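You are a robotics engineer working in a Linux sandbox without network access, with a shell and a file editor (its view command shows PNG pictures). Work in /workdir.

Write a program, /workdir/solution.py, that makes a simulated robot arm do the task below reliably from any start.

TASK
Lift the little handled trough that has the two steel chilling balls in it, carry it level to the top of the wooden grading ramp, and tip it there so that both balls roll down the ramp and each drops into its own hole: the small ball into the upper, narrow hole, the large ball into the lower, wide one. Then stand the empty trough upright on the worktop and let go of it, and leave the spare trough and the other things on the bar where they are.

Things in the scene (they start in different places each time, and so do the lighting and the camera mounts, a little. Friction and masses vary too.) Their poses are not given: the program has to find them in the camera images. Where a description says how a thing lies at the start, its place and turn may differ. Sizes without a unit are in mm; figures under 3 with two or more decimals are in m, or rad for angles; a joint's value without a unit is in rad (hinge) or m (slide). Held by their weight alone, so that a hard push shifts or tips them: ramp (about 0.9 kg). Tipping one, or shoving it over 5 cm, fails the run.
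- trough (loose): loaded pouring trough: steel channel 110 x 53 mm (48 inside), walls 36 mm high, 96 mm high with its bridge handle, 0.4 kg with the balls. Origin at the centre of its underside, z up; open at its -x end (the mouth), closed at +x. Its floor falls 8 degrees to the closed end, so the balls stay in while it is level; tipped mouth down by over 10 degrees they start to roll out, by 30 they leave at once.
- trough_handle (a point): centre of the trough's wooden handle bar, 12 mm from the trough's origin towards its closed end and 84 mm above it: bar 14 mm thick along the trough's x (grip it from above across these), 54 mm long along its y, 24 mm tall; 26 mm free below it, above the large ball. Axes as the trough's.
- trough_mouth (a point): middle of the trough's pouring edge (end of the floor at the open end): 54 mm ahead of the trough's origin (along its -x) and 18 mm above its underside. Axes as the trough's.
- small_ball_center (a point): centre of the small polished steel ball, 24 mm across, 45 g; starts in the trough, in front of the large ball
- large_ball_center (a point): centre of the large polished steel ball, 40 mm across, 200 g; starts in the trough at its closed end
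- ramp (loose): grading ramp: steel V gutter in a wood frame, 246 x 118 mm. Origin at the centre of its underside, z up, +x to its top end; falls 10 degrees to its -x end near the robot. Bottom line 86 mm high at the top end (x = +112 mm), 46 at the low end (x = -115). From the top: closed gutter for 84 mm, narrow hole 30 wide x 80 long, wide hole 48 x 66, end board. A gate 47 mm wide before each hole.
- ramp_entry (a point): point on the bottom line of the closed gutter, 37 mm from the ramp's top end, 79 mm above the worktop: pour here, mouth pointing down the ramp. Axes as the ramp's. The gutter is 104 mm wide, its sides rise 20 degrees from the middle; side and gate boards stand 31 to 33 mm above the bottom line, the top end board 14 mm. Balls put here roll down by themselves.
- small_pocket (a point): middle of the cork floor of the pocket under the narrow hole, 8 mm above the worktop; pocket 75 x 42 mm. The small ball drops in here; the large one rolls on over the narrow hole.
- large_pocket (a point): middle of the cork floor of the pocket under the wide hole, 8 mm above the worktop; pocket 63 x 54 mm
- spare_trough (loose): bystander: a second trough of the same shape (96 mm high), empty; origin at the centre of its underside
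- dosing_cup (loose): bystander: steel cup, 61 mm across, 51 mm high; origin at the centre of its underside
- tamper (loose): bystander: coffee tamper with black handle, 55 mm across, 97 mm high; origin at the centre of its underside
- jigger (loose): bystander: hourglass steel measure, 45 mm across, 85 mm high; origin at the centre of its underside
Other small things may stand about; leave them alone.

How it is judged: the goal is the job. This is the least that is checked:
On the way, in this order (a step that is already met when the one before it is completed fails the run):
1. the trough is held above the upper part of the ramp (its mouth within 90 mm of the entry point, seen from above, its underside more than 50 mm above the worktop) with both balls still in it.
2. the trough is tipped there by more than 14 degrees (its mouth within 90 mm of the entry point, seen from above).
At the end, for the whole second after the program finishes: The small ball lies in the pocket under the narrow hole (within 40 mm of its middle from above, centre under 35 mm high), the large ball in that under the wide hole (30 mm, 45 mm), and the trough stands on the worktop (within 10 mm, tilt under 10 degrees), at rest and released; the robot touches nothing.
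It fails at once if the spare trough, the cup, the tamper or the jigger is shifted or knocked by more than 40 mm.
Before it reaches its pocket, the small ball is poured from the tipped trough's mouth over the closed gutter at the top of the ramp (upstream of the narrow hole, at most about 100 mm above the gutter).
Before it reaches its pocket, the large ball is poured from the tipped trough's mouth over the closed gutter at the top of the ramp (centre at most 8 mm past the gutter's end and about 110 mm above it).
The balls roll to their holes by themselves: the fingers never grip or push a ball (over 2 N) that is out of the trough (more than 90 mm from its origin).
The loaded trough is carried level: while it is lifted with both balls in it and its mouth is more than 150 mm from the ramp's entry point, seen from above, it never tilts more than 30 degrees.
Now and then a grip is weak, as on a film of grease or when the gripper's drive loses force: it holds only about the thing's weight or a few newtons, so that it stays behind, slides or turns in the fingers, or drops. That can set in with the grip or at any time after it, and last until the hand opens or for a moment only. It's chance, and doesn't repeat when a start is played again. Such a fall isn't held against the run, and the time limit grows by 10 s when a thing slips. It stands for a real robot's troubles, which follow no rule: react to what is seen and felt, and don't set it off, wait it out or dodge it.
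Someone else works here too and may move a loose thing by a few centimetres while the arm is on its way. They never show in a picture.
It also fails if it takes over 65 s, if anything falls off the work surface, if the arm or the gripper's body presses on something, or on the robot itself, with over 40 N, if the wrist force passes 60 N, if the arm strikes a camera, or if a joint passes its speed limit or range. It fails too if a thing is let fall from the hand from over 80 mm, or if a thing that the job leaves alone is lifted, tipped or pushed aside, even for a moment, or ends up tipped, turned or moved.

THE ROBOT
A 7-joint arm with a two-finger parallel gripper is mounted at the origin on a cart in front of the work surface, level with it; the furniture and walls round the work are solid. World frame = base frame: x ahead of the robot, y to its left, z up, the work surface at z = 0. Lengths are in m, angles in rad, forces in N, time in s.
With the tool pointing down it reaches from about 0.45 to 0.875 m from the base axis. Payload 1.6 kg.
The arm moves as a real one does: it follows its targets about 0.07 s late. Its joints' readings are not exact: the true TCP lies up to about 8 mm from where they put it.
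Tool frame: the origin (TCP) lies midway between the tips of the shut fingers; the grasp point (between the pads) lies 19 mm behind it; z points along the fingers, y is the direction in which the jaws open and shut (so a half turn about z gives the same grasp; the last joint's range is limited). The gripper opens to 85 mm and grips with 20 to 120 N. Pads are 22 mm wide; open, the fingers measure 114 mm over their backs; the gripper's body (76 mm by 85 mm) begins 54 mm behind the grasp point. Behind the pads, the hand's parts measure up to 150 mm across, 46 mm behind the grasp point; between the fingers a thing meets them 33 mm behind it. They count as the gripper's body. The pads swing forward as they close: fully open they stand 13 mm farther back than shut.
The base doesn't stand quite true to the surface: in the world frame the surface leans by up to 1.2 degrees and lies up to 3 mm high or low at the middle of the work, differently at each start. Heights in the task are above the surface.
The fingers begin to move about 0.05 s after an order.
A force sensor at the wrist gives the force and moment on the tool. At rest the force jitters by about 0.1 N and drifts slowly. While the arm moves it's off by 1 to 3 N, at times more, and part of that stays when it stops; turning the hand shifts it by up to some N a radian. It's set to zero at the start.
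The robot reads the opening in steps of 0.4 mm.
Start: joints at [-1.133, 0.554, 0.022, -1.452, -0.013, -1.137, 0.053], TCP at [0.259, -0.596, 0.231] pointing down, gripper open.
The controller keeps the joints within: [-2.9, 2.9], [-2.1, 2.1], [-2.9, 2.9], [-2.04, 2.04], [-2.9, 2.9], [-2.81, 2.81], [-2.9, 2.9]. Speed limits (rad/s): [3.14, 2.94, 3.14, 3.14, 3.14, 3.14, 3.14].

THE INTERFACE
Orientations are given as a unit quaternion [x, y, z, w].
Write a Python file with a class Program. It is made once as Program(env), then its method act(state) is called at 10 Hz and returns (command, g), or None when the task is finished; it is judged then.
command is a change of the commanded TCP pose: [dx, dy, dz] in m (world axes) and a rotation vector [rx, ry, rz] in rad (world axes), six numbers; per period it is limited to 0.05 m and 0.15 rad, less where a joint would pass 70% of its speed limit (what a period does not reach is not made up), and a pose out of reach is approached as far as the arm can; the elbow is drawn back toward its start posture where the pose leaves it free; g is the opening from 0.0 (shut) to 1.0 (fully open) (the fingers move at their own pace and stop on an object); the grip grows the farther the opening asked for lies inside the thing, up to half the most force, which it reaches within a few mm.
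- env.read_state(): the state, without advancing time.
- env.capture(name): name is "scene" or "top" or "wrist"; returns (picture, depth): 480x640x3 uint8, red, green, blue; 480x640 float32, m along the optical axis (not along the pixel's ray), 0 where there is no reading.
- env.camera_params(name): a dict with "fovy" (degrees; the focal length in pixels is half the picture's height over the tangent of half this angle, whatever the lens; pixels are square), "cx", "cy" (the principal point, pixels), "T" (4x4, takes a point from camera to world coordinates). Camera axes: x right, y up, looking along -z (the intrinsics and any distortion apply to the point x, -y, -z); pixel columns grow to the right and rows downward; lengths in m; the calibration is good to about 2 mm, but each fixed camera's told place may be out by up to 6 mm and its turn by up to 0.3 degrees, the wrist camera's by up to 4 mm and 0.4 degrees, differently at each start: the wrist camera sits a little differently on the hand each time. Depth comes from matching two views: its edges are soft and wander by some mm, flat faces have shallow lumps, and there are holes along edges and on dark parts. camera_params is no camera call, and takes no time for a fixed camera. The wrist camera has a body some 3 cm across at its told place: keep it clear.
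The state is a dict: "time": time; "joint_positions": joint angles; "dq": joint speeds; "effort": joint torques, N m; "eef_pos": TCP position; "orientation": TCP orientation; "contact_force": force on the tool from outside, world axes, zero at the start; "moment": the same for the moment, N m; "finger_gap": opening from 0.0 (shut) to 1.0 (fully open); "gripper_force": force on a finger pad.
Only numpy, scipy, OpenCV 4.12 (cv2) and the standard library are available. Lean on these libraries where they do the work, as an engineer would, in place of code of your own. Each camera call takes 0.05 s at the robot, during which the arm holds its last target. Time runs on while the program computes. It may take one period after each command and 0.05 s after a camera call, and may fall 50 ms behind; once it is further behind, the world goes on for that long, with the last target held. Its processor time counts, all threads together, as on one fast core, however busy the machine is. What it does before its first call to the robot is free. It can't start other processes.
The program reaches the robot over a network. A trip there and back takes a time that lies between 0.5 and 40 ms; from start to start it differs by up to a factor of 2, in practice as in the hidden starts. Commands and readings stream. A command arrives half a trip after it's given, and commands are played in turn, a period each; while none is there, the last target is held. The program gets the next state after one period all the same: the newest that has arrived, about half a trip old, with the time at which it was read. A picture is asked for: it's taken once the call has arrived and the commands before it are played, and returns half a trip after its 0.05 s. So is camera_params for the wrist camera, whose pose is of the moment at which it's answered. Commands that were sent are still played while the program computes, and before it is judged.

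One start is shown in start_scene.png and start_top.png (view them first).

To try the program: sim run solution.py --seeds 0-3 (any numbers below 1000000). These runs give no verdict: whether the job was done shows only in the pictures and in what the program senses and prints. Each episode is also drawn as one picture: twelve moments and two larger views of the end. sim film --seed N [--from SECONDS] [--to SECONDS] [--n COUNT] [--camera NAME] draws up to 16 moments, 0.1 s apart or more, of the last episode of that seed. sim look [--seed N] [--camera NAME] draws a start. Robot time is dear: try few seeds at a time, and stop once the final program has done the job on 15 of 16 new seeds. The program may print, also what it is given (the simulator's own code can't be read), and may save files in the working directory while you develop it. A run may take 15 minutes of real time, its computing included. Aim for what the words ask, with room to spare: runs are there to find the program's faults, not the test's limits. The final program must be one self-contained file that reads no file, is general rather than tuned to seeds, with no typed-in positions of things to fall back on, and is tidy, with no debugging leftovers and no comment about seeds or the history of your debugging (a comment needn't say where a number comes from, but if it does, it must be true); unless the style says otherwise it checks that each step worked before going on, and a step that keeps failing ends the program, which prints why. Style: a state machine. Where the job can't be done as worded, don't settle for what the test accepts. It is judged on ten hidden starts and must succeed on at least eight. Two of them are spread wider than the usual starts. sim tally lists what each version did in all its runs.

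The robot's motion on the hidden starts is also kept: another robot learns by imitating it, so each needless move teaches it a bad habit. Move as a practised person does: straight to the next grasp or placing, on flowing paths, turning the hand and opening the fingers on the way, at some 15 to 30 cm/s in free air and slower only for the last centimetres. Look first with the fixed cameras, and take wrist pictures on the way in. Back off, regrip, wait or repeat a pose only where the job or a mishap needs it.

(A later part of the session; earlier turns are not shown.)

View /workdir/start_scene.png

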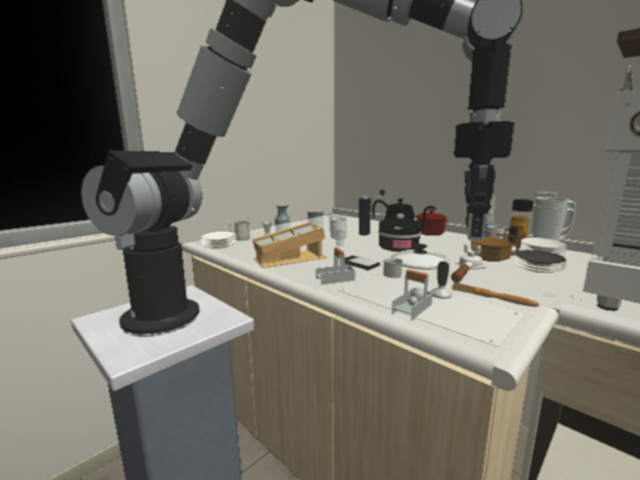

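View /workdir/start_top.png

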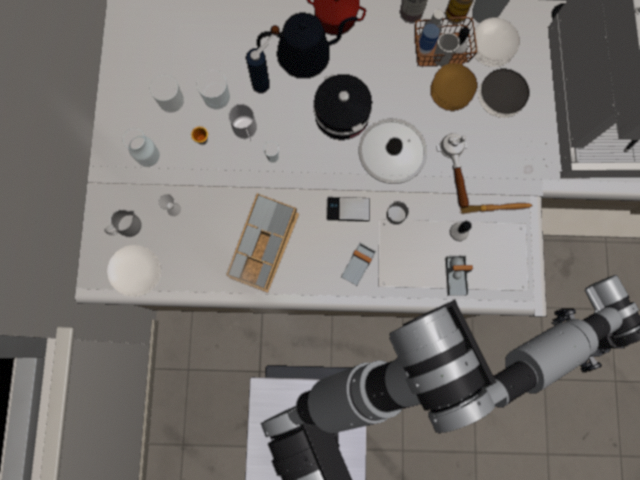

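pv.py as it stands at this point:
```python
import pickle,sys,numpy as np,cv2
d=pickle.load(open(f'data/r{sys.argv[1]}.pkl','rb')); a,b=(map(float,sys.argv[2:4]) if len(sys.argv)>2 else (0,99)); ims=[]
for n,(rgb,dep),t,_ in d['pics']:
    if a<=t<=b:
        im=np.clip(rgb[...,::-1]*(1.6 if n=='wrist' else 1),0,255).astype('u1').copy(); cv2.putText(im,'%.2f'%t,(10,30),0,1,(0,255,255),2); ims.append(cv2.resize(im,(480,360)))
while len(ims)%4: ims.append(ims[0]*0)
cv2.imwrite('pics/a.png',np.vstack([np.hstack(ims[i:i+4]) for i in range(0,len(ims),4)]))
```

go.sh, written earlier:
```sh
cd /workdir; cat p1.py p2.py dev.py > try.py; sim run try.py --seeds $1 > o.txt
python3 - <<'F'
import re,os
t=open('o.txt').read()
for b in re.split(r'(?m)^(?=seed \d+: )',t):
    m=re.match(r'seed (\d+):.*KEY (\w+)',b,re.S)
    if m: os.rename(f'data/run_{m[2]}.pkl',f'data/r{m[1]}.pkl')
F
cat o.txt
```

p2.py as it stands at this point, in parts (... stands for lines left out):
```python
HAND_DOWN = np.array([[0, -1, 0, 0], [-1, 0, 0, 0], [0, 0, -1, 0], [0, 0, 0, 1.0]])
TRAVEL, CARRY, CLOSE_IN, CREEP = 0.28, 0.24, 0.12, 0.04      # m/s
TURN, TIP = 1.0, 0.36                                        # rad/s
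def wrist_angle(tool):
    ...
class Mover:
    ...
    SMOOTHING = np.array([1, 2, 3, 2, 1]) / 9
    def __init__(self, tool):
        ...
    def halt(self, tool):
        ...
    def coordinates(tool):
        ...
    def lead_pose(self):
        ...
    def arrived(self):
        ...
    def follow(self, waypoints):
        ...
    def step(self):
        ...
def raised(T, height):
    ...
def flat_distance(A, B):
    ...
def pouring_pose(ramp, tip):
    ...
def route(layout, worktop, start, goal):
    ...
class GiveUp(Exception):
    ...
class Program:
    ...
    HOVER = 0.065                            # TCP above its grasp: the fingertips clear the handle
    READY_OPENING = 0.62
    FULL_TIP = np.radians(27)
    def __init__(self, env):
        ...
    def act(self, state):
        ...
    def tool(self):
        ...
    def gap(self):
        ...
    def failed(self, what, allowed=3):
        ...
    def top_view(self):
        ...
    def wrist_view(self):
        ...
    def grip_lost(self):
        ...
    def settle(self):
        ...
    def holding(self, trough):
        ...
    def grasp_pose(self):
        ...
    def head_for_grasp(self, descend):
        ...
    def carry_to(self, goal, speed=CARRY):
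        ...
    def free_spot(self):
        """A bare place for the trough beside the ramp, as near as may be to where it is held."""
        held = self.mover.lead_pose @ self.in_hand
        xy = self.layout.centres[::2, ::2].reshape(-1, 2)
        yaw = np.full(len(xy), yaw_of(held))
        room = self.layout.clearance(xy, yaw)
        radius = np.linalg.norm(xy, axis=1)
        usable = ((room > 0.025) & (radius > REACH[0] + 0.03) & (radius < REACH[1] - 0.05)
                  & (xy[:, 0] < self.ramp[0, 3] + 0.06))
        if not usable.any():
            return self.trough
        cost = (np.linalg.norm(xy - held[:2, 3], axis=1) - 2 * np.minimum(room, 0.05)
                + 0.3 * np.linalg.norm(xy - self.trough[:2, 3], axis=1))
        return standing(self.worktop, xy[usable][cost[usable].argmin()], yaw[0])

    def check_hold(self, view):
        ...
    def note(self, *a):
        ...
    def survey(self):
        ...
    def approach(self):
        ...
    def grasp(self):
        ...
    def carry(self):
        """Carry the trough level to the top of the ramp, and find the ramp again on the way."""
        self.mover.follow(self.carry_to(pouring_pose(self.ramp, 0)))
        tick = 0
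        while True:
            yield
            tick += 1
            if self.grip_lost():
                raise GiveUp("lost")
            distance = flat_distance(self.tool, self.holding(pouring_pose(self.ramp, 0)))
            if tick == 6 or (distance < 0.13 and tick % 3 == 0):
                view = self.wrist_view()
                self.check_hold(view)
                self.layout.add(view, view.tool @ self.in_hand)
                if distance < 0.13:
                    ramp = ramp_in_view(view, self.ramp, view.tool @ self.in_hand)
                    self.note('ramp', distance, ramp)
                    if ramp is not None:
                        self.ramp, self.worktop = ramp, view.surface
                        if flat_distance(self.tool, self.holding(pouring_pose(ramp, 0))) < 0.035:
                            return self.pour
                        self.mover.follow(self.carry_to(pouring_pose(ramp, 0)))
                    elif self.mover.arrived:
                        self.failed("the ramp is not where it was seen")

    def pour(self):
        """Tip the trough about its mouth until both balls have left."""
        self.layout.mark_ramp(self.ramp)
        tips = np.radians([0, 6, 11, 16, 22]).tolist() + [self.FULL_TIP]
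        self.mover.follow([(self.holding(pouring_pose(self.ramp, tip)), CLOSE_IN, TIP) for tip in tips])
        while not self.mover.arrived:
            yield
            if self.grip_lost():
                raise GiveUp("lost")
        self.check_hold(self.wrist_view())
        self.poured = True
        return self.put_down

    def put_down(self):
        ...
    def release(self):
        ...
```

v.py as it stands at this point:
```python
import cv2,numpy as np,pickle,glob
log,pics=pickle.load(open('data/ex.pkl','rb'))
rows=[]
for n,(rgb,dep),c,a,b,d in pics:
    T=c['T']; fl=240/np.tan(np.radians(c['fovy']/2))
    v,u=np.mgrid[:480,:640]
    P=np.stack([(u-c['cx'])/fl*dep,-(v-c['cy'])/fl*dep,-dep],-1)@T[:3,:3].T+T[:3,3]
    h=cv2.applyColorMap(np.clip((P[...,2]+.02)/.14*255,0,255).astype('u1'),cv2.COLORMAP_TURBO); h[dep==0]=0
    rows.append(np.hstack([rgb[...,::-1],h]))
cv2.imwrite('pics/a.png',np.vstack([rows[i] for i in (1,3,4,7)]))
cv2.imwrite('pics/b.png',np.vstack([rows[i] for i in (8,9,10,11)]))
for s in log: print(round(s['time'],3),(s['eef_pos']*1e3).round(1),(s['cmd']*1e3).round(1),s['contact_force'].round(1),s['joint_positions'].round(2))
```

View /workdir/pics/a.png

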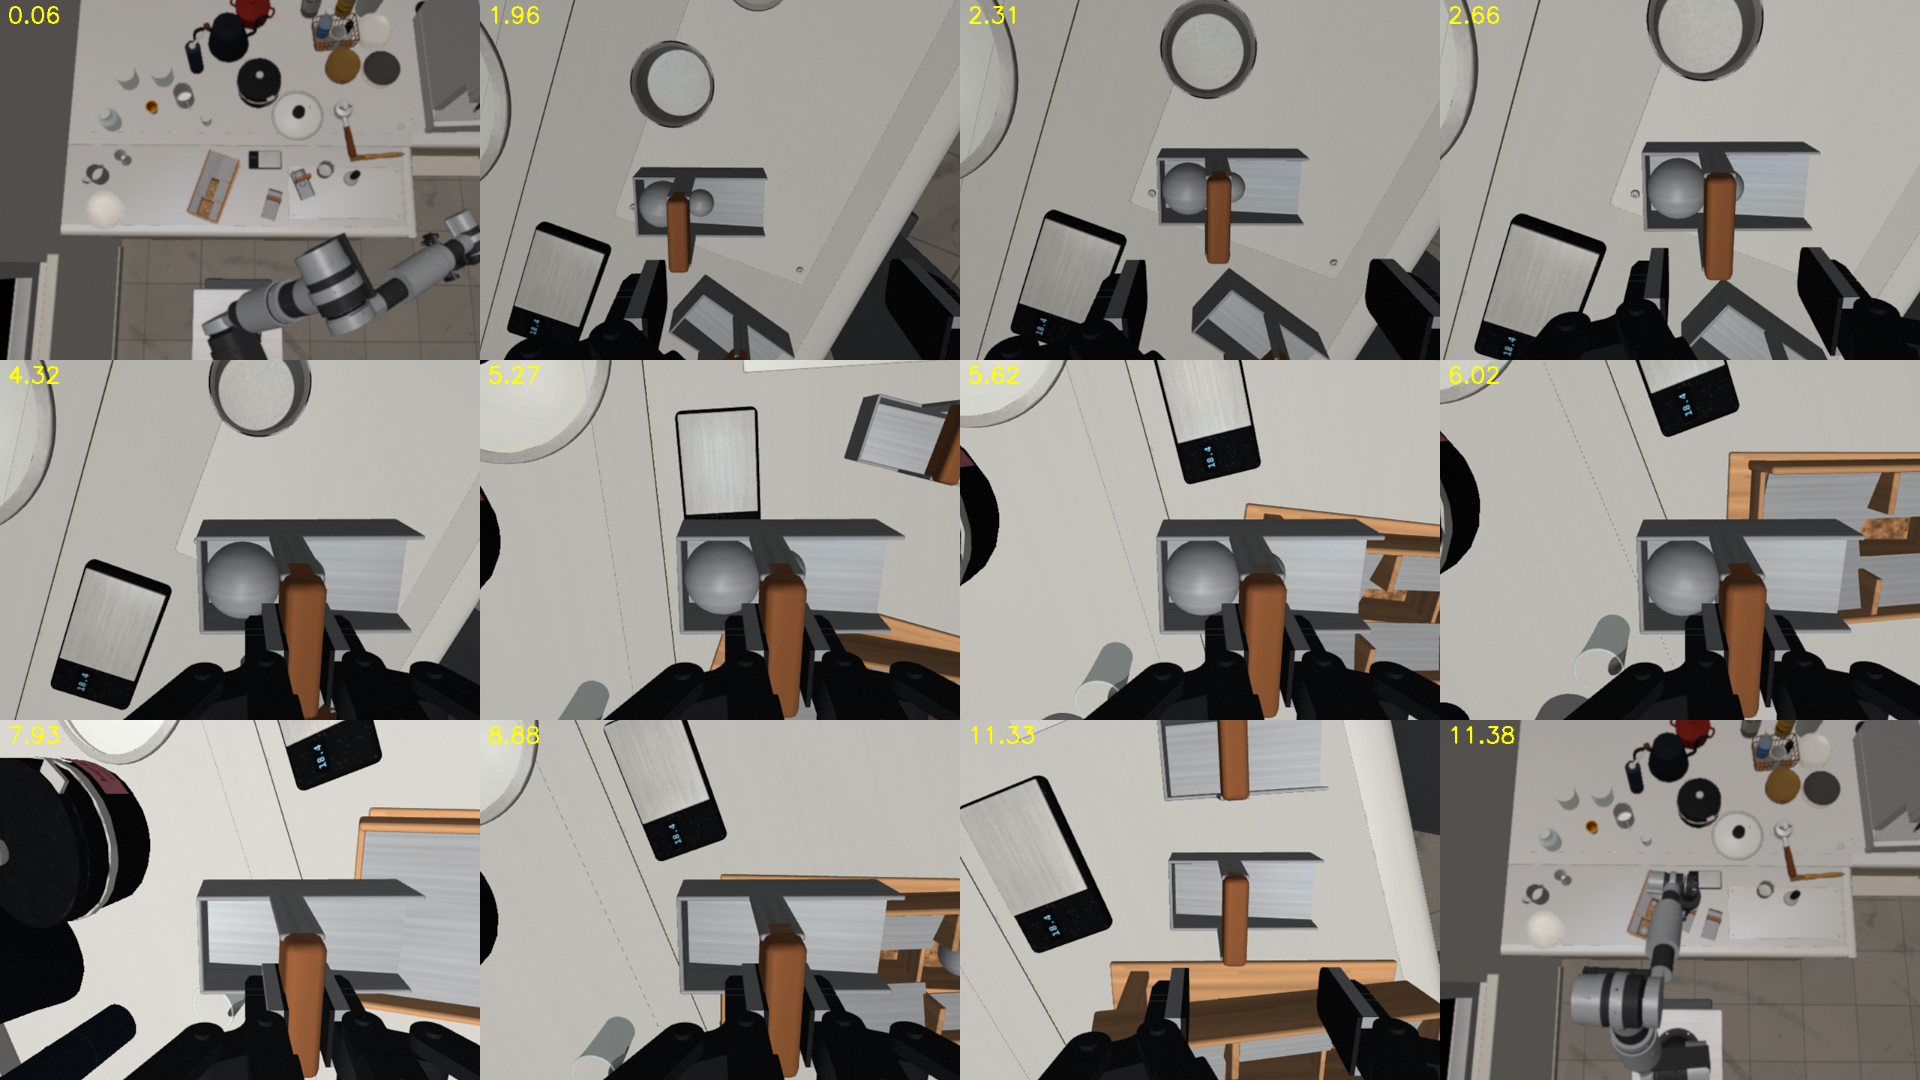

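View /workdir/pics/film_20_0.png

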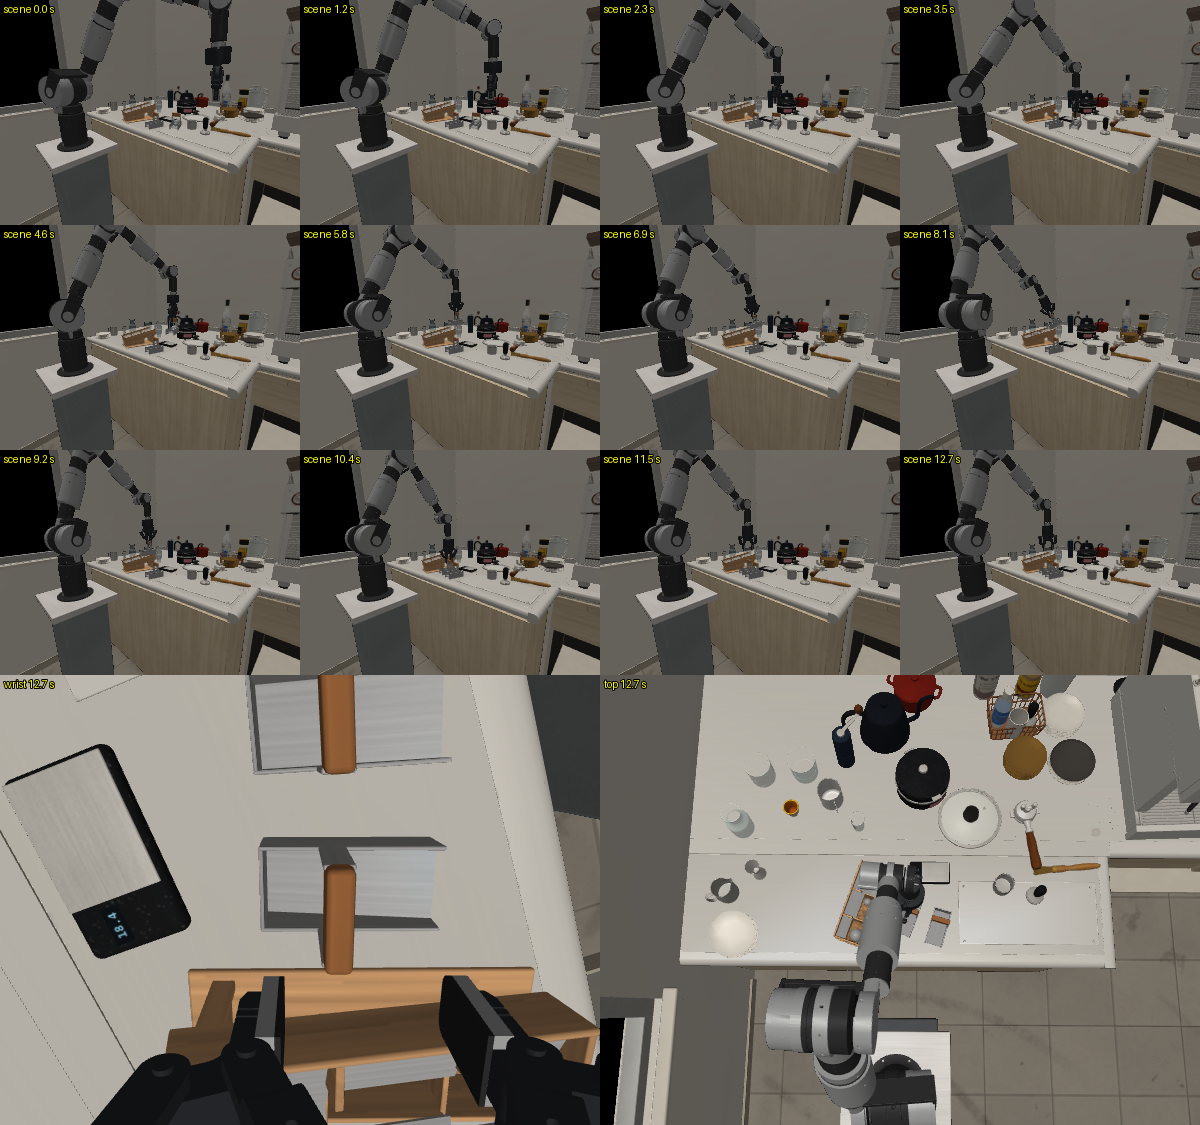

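```bash
cd /workdir; python3 - <<'E'
s=open('p2.py').read()
s=s.replace('''                  & (xy[:, 0] < self.ramp[0, 3] + 0.06))''','''                  & (xy[:, 0] < self.ramp[0, 3] + 0.06)
                  & (np.abs(xy @ [self.ramp[1, 3], -self.ramp[0, 3]]) > 0.18 * radius))''')
s=s.replace('''raise GiveUp("lost")''','''return self.lost''')
s+='''
    def lost(self):
        self.mover.follow([])
        for _ in range(8):
            yield
        self.wrist_view(); self.top_view()
'''
open('p2.py','w').write(s)
E
cat > fin.py <<'E'
import pickle,sys,numpy as np,cv2
ims=[]
for k in sys.argv[1:]:
    d=pickle.load(open(f'data/r{k}.pkl','rb')); rgb=[p for p in d['pics'] if p[0]=='top'][-1][1][0]
    im=cv2.resize(rgb[170:320,150:490,::-1],None,fx=2.2,fy=2.2,interpolation=cv2.INTER_CUBIC); cv2.putText(im,k,(10,30),0,1,(0,0,255),2); ims.append(im)
while len(ims)%2: ims.append(ims[0]*0)
cv2.imwrite('pics/b.png',np.vstack([np.hstack(ims[i:i+2]) for i in range(0,len(ims),2)]))
E
bash go.sh 1-8; python3 fin.py 1 2 3 4 5 6 7 8
```

View /workdir/pics/b.png

```text
seed 1: ran (13.41 s, 0.28 s of it while the program computed)
  peaks (forces smoothed over 0.04 s; joint_speed as a share of its limit): {'wrist_N': 5.93, 'joint_speed': 0.43}
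  printed:
      0.00 survey [493.8 -204.3 -2.1 | -16.6 1.0 -0.2] [494.9 226.4 -2.6 | 9.0 1.0 0.3]
      0.00 -> approach
      1.89 trough [492.1 -209.7 -3.0 | -16.2 1.6 -0.5] (669, 205)
      2.24 trough [493.6 -210.8 -3.0 | -15.7 1.6 -0.6] (738, 98)
      2.59 trough [493.6 -211.0 -3.0 | -16.0 1.6 -0.7] (772, 44)
      3.24 -> grasp
      3.64 -> carry
      4.24 hold 2807 1.000 [0.4 0.4 0.9 | 0.2 0.8 0.5] (727, 58)
      5.80 hold 2875 1.000 [0.1 0.5 0.9 | 0.2 0.8 0.7] (730, 17)
      5.80 ramp 0.117 [499.2 216.4 -3.6 | 11.1 1.6 0.1]
      6.20 hold 2901 0.999 [-0.7 0.6 0.9 | 0.3 1.0 0.9] (700, 2)
      6.20 ramp 0.045 [499.8 215.4 -3.7 | 10.8 1.6 0.1]
      6.60 hold 2926 1.000 [-0.8 0.5 0.9 | 0.3 1.0 0.6] (725, 15)
      6.60 ramp 0.002 [500.5 215.5 -3.5 | 10.4 1.6 0.0]
      6.60 -> pour
      8.50 hold 3594 0.999 [1.1 0.6 0.8 | 0.1 -0.0 0.8] (0, 0)
      8.50 spot [500.0 30.0 -2.5 | 10.2 1.6 0.0]
      8.50 -> put_down
      9.46 hold 3496 1.000 [1.2 0.4 0.8 | 0.1 0.0 0.7] (0, 0)
      11.01 -> release
      12.01 [500.9 28.9 -3.0 | 10.3 1.6 0.2]
      12.01 -> None
    KEY 18120ada
seed 2: ran (13.16 s, 0.24 s of it while the program computed)
  peaks (forces smoothed over 0.04 s; joint_speed as a share of its limit): {'wrist_N': 6.31, 'joint_speed': 0.4}
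  printed:
      0.00 survey [457.9 -272.6 -1.3 | -18.7 -0.1 0.9] [486.0 248.3 1.9 | 1.8 -0.4 0.8]
      0.00 -> approach
      1.59 trough [449.8 -268.5 -7.8 | -18.8 0.9 0.7] (738, 146)
      1.95 trough [447.8 -269.4 -7.4 | -18.9 0.9 0.6] (710, 44)
      2.30 trough [447.6 -269.3 -7.2 | -18.7 0.7 0.5] (733, 41)
      2.95 -> grasp
      3.35 -> carry
      3.95 hold 2215 1.000 [-2.6 0.9 -1.4 | -0.0 1.1 0.4] (754, 23)
      5.80 hold 2200 1.000 [-3.3 0.8 -1.3 | 0.1 1.1 0.3] (749, 30)
      5.80 ramp 0.113 None
      6.20 hold 2234 1.000 [-3.3 0.9 -1.4 | -0.1 1.3 0.2] (728, 7)
      6.20 ramp 0.043 [475.6 242.6 0.5 | 1.7 0.7 0.6]
      6.56 hold 2266 1.000 [-3.5 0.9 -1.4 | -0.0 1.3 0.3] (761, 1)
      6.56 ramp 0.003 [475.3 241.0 0.6 | 1.4 0.7 0.5]
      6.56 -> pour
      8.46 hold 2938 1.000 [-1.0 0.8 -1.3 | -0.0 0.4 0.5] (0, 0)
      8.46 spot [530.0 60.0 -0.9 | 1.4 0.7 0.5]
      8.46 -> put_down
      9.41 hold 2900 1.000 [0.9 0.8 -1.5 | -0.2 0.3 0.5] (2, 0)
      10.76 -> release
      11.76 [531.8 59.0 -2.7 | 1.6 0.7 0.6]
      11.76 -> None
    KEY 58194791
seed 3: ran (12.73 s, 0.26 s of it while the program computed)
  peaks (forces smoothed over 0.04 s; joint_speed as a share of its limit): {'wrist_N': 6.09, 'joint_speed': 0.41}; upsets: ['ramp was moved 25 mm at 3.0 s']
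  printed:
      0.00 survey [499.6 -187.8 4.6 | -20.0 -1.0 0.4] [482.4 99.9 1.4 | 2.4 -1.1 0.0]
      0.00 -> approach
      2.00 trough [495.4 -181.1 -6.4 | -18.1 -0.3 0.5] (783, 93)
      2.35 trough [494.7 -181.6 -6.4 | -18.8 -0.3 0.3] (758, 50)
      2.70 trough [494.9 -181.6 -6.2 | -18.8 -0.3 0.2] (788, 40)
      3.35 -> grasp
      3.75 -> carry
      4.35 hold 2218 1.000 [-2.2 0.7 -0.9 | -0.1 0.3 0.4] (711, 55)
      5.61 hold 2345 1.000 [-2.0 0.9 -1.0 | 0.2 0.3 0.6] (723, 16)
      5.61 ramp 0.067 [467.1 122.6 -4.9 | 1.8 -0.6 0.3]
      6.02 hold 2312 1.000 [-2.3 0.8 -1.0 | -0.1 0.3 0.4] (722, 8)
      6.02 ramp 0.020 [467.6 121.7 -5.1 | 2.2 -0.6 0.2]
      6.02 -> pour
      7.92 hold 3371 1.000 [-1.0 0.8 -0.9 | -0.1 -0.1 0.5] (0, 0)
      7.92 spot [480.0 -70.0 -5.6 | 2.2 -0.6 0.2]
      7.92 -> put_down
      8.88 hold 2939 1.000 [-1.3 0.8 -0.9 | 0.1 -0.1 0.6] (0, 0)
      10.33 -> release
      11.33 [480.5 -70.2 -5.7 | 2.3 -0.5 0.4]
      11.33 -> None
    KEY d99fa009
seed 4: ran (13.0 s, 0.23 s of it while the program computed)
  peaks (forces smoothed over 0.04 s; joint_speed as a share of its limit): {'wrist_N': 6.37, 'joint_speed': 0.36}
  printed:
      0.00 survey [451.5 -211.0 -7.3 | -20.1 0.6 -0.5] [516.1 257.8 -12.2 | -11.2 0.7 -0.4]
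      0.00 -> approach
      1.78 trough [448.9 -212.4 -3.2 | -18.9 1.1 -0.6] (805, 137)
      2.14 trough [448.6 -214.7 -2.7 | -19.2 1.1 -0.7] (779, 79)
      2.49 trough [448.6 -215.0 -2.5 | -19.0 1.0 -0.8] (772, 44)
      3.14 -> grasp
      3.54 -> carry
      4.14 hold 2677 1.000 [-1.9 0.6 -0.8 | 0.2 0.3 0.5] (669, 62)
      5.99 hold 2689 1.000 [-2.6 0.6 -0.9 | 0.3 0.6 0.3] (667, 18)
      5.99 ramp 0.098 [516.5 245.4 -6.1 | -10.9 1.2 -0.6]
      6.39 hold 2710 1.000 [-2.3 0.8 -0.9 | 0.4 0.5 0.6] (670, 5)
      6.39 ramp 0.024 [517.6 244.8 -5.9 | -10.7 1.2 -0.6]
      6.39 -> pour
      8.29 hold 3324 1.000 [-1.2 0.6 -0.9 | 0.5 -0.1 0.4] (0, 0)
      8.29 spot [570.0 60.0 -5.8 | -10.5 1.2 -0.6]
      8.29 -> put_down
      9.25 hold 3310 1.000 [-1.0 0.8 -0.9 | 0.4 -0.0 0.7] (0, 0)
      10.60 -> release
      11.60 [570.4 59.6 -5.8 | -10.9 1.3 -0.5]
      11.60 -> None
    KEY 7577250c
seed 5: ran (14.07 s, 0.28 s of it while the program computed)
  peaks (forces smoothed over 0.04 s; joint_speed as a share of its limit): {'wrist_N': 6.05, 'joint_speed': 0.39}
  printed:
      0.00 survey [421.9 -403.1 -5.2 | -47.7 0.8 0.6] [496.5 157.0 1.7 | -10.6 0.2 1.0]
      0.00 -> approach
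      1.77 trough [422.4 -400.9 -15.7 | -46.7 0.6 1.5] (963, 13)
      2.12 trough [422.0 -401.4 -15.4 | -46.4 0.8 1.2] (731, 114)
      2.48 trough [422.8 -401.4 -15.1 | -46.8 0.8 1.2] (569, 208)
      2.83 trough [423.1 -401.1 -14.6 | -46.7 0.7 1.3] (452, 284)
      3.38 -> grasp
      3.78 -> carry
      4.38 hold 2721 0.999 [1.4 -0.2 0.7 | -0.2 0.2 -0.9] (323, 256)
      6.53 hold 2824 1.000 [0.9 -0.3 0.6 | -0.3 0.3 -1.0] (260, 173)
      6.53 ramp 0.112 [494.7 153.4 -6.1 | -11.0 0.8 0.7]
      6.93 hold 2882 1.000 [1.2 -0.3 0.5 | -0.3 0.4 -0.8] (261, 253)
      6.93 ramp 0.038 [495.8 153.6 -6.1 | -11.0 0.7 0.7]
      7.35 hold 2905 0.999 [1.2 -0.3 0.6 | -0.1 0.3 -0.9] (302, 240)
      7.35 ramp 0.001 [495.8 151.8 -5.7 | -11.1 0.7 0.6]
      7.35 -> pour
      9.26 hold 3447 1.000 [2.1 -0.2 0.3 | -0.0 -0.2 -0.8] (0, 0)
      9.26 spot [490.0 -30.0 -8.4 | -11.1 0.7 0.6]
      9.26 -> put_down
      10.21 hold 3323 1.000 [2.3 0.0 0.2 | -0.0 -0.2 -0.5] (0, 0)
      11.66 -> release
      12.66 [490.8 -31.0 -8.5 | -11.4 0.8 0.8]
      12.66 -> None
    KEY 58cb350e
seed 6: ran (13.1 s, 0.23 s of it while the program computed)
  peaks (forces smoothed over 0.04 s; joint_speed as a share of its limit): {'wrist_N': 5.13, 'joint_speed': 0.41}
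  printed:
      0.00 survey [444.6 -495.9 6.5 | -12.4 0.6 -0.2] [542.3 90.3 3.8 | -12.0 0.6 -0.2]
      0.00 -> approach
      1.08 trough [436.5 -490.8 -1.4 | -11.9 1.3 0.7] (656, 223)
      1.43 trough [436.6 -491.1 -1.2 | -12.5 1.4 0.6] (765, 89)
      1.78 trough [435.6 -491.2 -1.0 | -12.2 1.3 0.6] (816, 50)
      2.43 -> grasp
      2.83 -> carry
      3.43 hold 2593 1.000 [-2.0 0.4 0.2 | 0.1 -0.2 0.3] (730, 58)
      5.89 hold 2794 1.000 [-2.8 0.3 0.1 | 0.3 0.1 0.1] (710, 33)
      5.89 ramp 0.066 [535.2 88.5 -0.1 | -11.4 1.4 -0.1]
      6.24 hold 2633 1.000 [-3.1 0.3 0.2 | 0.2 0.0 -0.0] (723, 58)
      6.24 ramp 0.007 [535.8 87.8 -0.0 | -11.6 1.4 -0.1]
      6.24 -> pour
      8.14 hold 3477 1.000 [-2.5 0.2 0.1 | 0.1 -0.0 0.0] (0, 0)
      8.14 spot [510.0 280.0 1.3 | -11.7 1.4 -0.1]
      8.14 -> put_down
      9.09 hold 3441 1.000 [-2.9 0.2 0.1 | -0.1 -0.0 -0.0] (0, 0)
      10.65 -> release
      11.65 [511.2 279.5 0.9 | -11.5 1.3 -0.3]
      11.65 -> None
    KEY ce63a9cc
seed 7: ran (13.79 s, 0.27 s of it while the program computed)
  peaks (forces smoothed over 0.04 s; joint_speed as a share of its limit): {'wrist_N': 7.23, 'joint_speed': 0.37}
  printed:
      0.00 survey [509.3 -328.8 -2.5 | 23.3 -1.0 0.4] [496.6 320.3 7.0 | 2.6 -0.8 0.8]
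      0.00 -> approach
      1.57 trough [503.1 -324.1 -8.4 | 23.9 -0.2 1.4] (423, 263)
      1.93 trough [502.9 -325.7 -8.1 | 24.2 0.2 1.6] (694, 131)
      2.27 trough [502.2 -326.3 -7.9 | 24.2 0.3 1.6] (793, 27)
      2.92 -> grasp
      3.33 -> carry
      3.92 hold 2372 1.000 [-0.4 -0.2 -0.8 | 0.2 -0.2 -0.0] (696, 56)
      6.38 hold 2352 1.000 [-0.0 0.2 -0.8 | 0.5 -0.3 0.4] (724, 8)
      6.38 ramp 0.124 None
      6.78 hold 2358 1.000 [-0.7 0.0 -0.8 | 0.3 -0.1 0.1] (711, 6)
      6.78 ramp 0.054 [495.3 312.6 2.5 | 1.2 0.2 0.8]
      7.18 hold 2534 1.000 [-0.1 -0.0 -0.9 | 0.3 -0.2 -0.1] (730, 37)
      7.18 ramp 0.002 [496.2 312.5 2.6 | 0.9 0.2 0.8]
      7.18 -> pour
      9.08 hold 3458 1.000 [-0.3 -0.1 -0.8 | 0.2 0.0 0.0] (0, 0)
      9.08 spot [550.0 140.0 0.1 | 0.8 0.2 0.8]
      9.08 -> put_down
      10.03 hold 2978 1.000 [-0.7 -0.3 -0.8 | 0.3 0.1 -0.1] (0, 0)
      11.38 -> release
      12.38 [550.1 139.8 0.2 | 0.8 0.2 0.9]
      12.38 -> None
    KEY 01b5ec92
seed 8: ran (13.22 s, 0.25 s of it while the program computed)
  peaks (forces smoothed over 0.04 s; joint_speed as a share of its limit): {'wrist_N': 5.3, 'joint_speed': 0.42}
  printed:
      0.00 survey [476.0 -285.5 5.3 | -13.3 0.3 -0.3] [542.2 197.4 0.4 | 2.9 0.3 -0.2]
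      0.00 -> approach
      1.58 trough [473.2 -278.7 -2.4 | -12.2 1.3 -0.2] (698, 177)
      1.94 trough [472.2 -281.0 -2.0 | -12.1 1.4 -0.3] (749, 104)
      2.29 trough [472.5 -281.1 -2.0 | -12.0 1.3 -0.3] (765, 61)
      3.04 -> grasp
      3.44 -> carry
      4.04 hold 2493 1.000 [-0.9 -0.2 0.1 | 0.2 1.0 0.3] (712, 60)
      6.19 hold 2769 1.000 [-1.3 -0.0 0.1 | -0.0 1.2 0.4] (696, 30)
      6.19 ramp 0.065 [538.5 200.5 -2.5 | 3.2 1.3 -0.2]
      6.60 hold 2821 1.000 [-2.4 -0.1 0.1 | 0.0 1.3 0.3] (718, 9)
      6.60 ramp 0.011 [537.9 200.1 -2.9 | 3.0 1.3 -0.2]
      6.60 -> pour
      8.52 hold 3496 1.000 [-0.2 -0.1 0.2 | -0.3 0.4 0.4] (0, 0)
      8.52 spot [590.0 20.0 -2.5 | 2.7 1.3 -0.3]
      8.52 -> put_down
      9.47 hold 3390 1.000 [1.8 -0.1 -0.1 | -0.3 0.3 0.4] (0, 0)
      10.82 -> release
      11.82 [591.8 19.4 -3.8 | 2.5 1.4 -0.1]
      11.82 -> None
    KEY 8471fb88
seed 1 drawn, picture: /workdir/pics/film_28_1.png
seed 2 drawn, picture: /workdir/pics/film_28_2.png
seed 3 drawn, picture: /workdir/pics/film_28_3.png
seed 4 drawn, picture: /workdir/pics/film_28_4.png
seed 5 drawn, picture: /workdir/pics/film_28_5.png
seed 6 drawn, picture: /workdir/pics/film_28_6.png
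seed 7 drawn, picture: /workdir/pics/film_28_7.png
seed 8 drawn, picture: /workdir/pics/film_28_8.png
8 run
```

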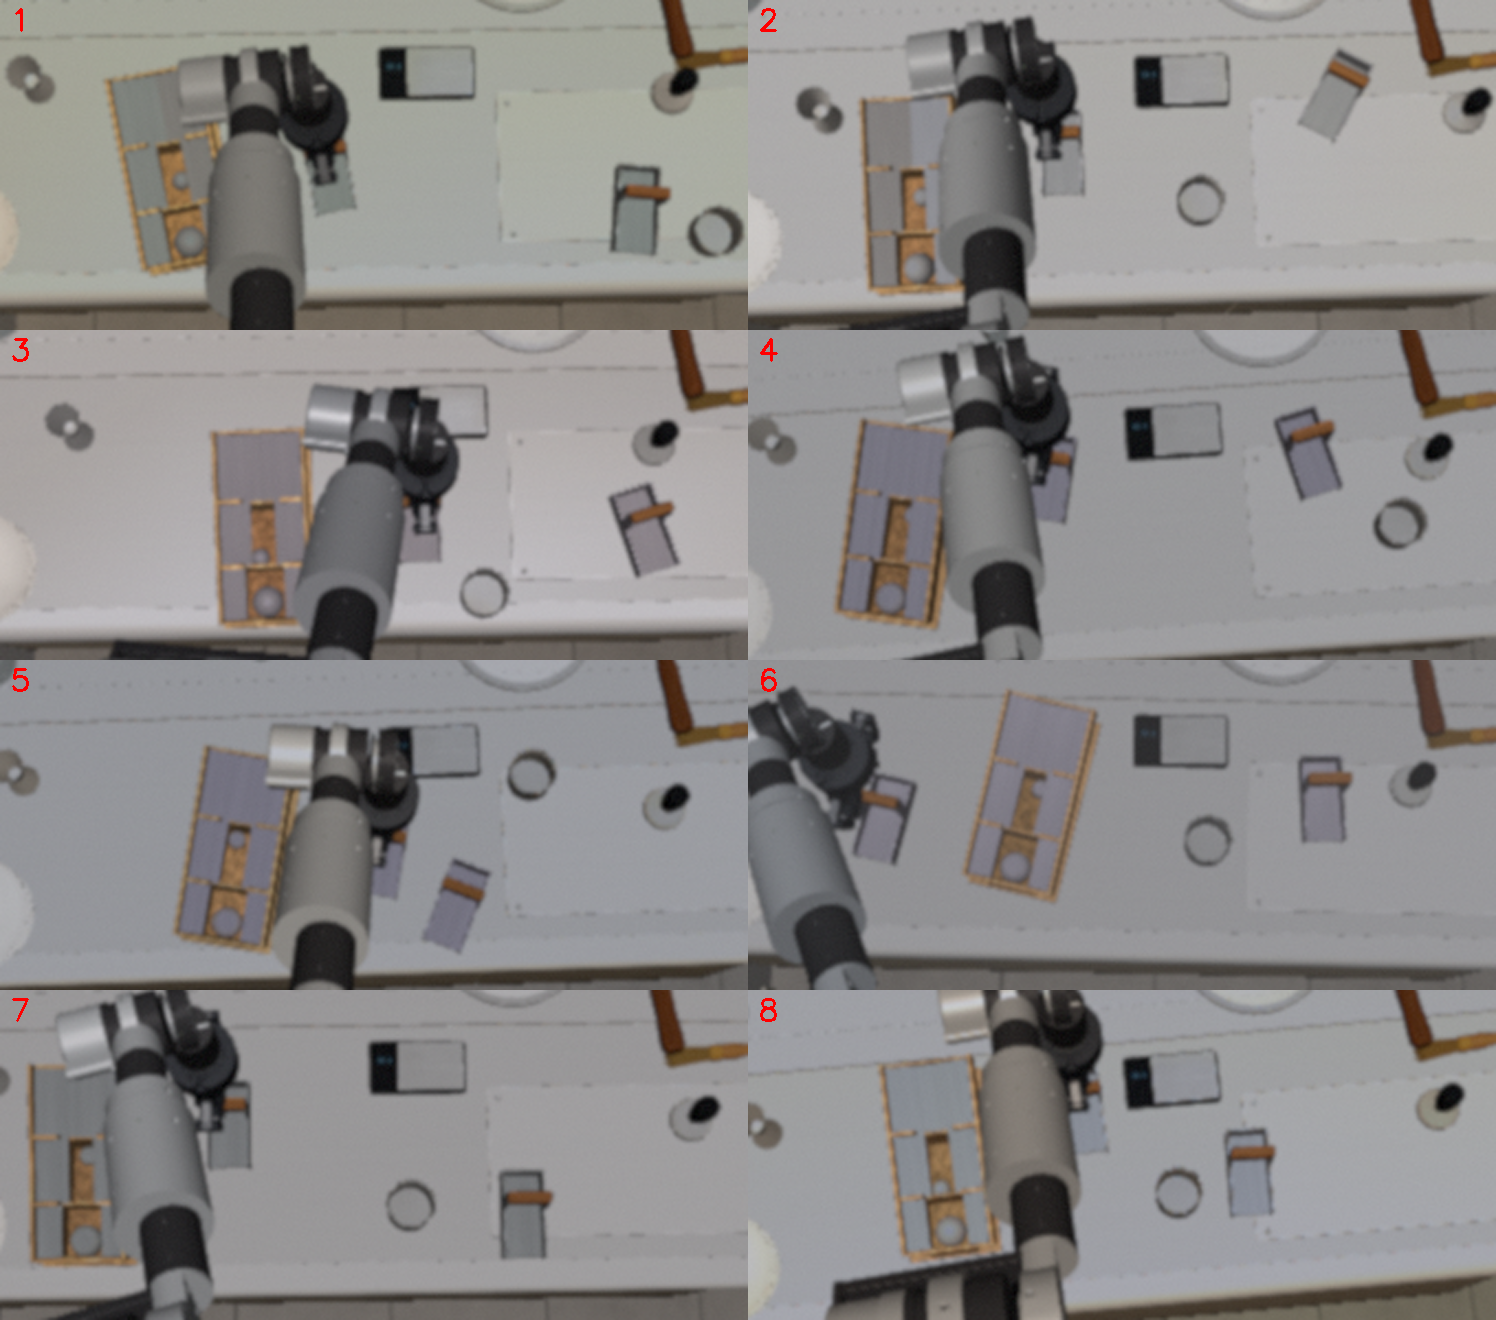

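```bash
cd /workdir; sim film --seed 4 --from 7.2 --to 8.7 --n 16 --camera wrist;  sim film --seed 4 --from 9.0 --to 13 --n 8 --camera top; sim film --seed 4 --from 7.4 --to 8.9 --n 16 --camera scene; python3 pv.py 4 8 13
```

View /workdir/pics/film_28_4.png

```text
picture: /workdir/pics/part_0_4.png
picture: /workdir/pics/part_1_4.png
picture: /workdir/pics/part_2_4.png
```

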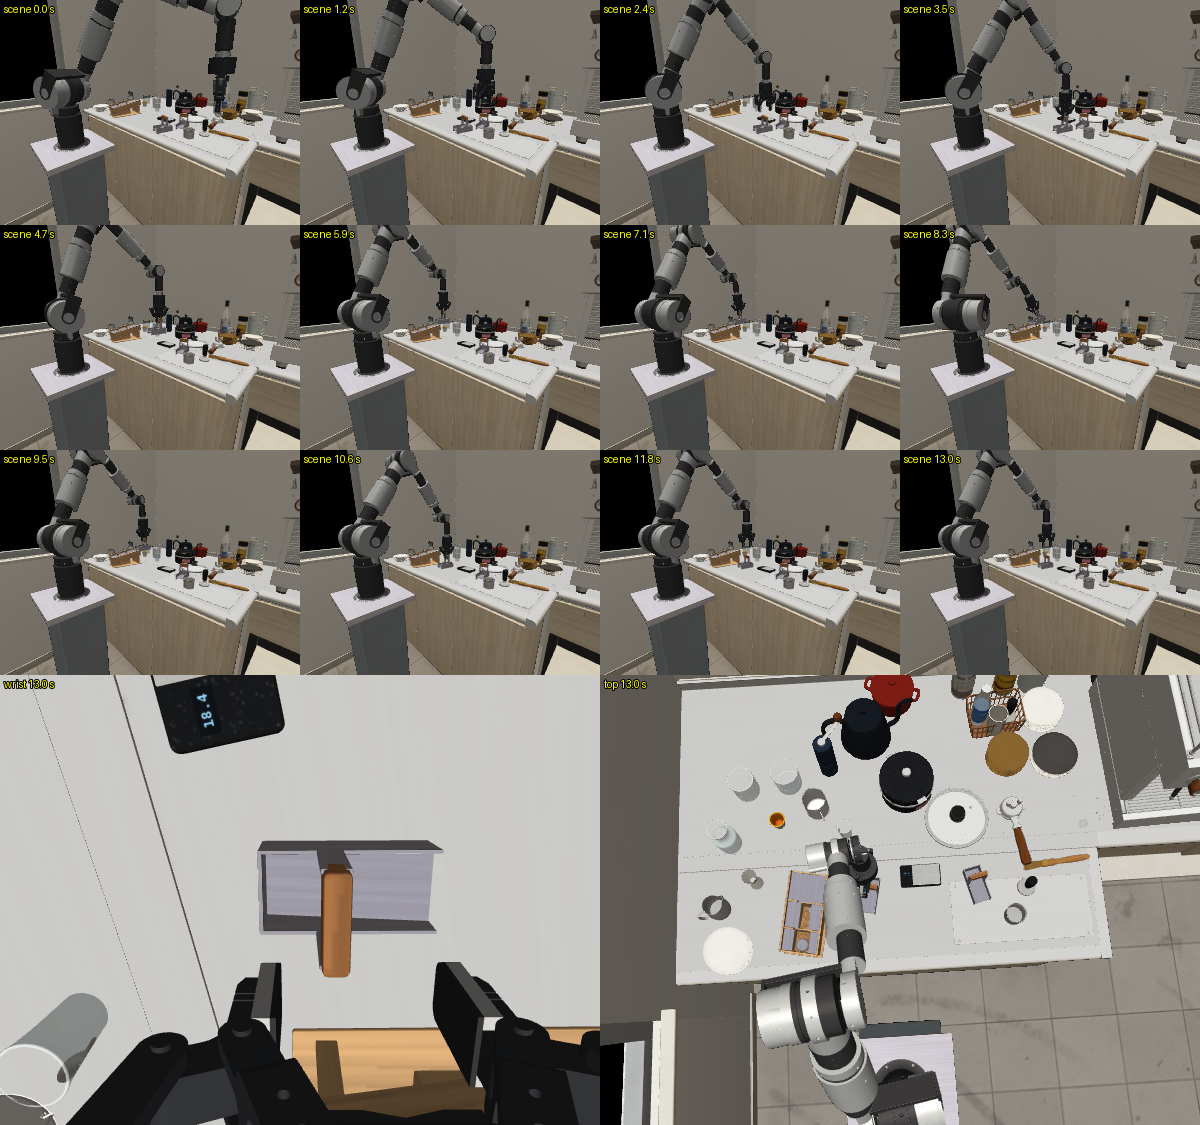

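```bash
cd /workdir; python3 -c "
import cv2
im=cv2.imread('pics/film_28_4.png'); cv2.imwrite('pics/b.png',cv2.resize(im[860:970,760:860],None,fx=8,fy=8,interpolation=cv2.INTER_CUBIC))"
```

View /workdir/pics/b.png

View /workdir/pics/part_0_4.png

View /workdir/pics/a.png

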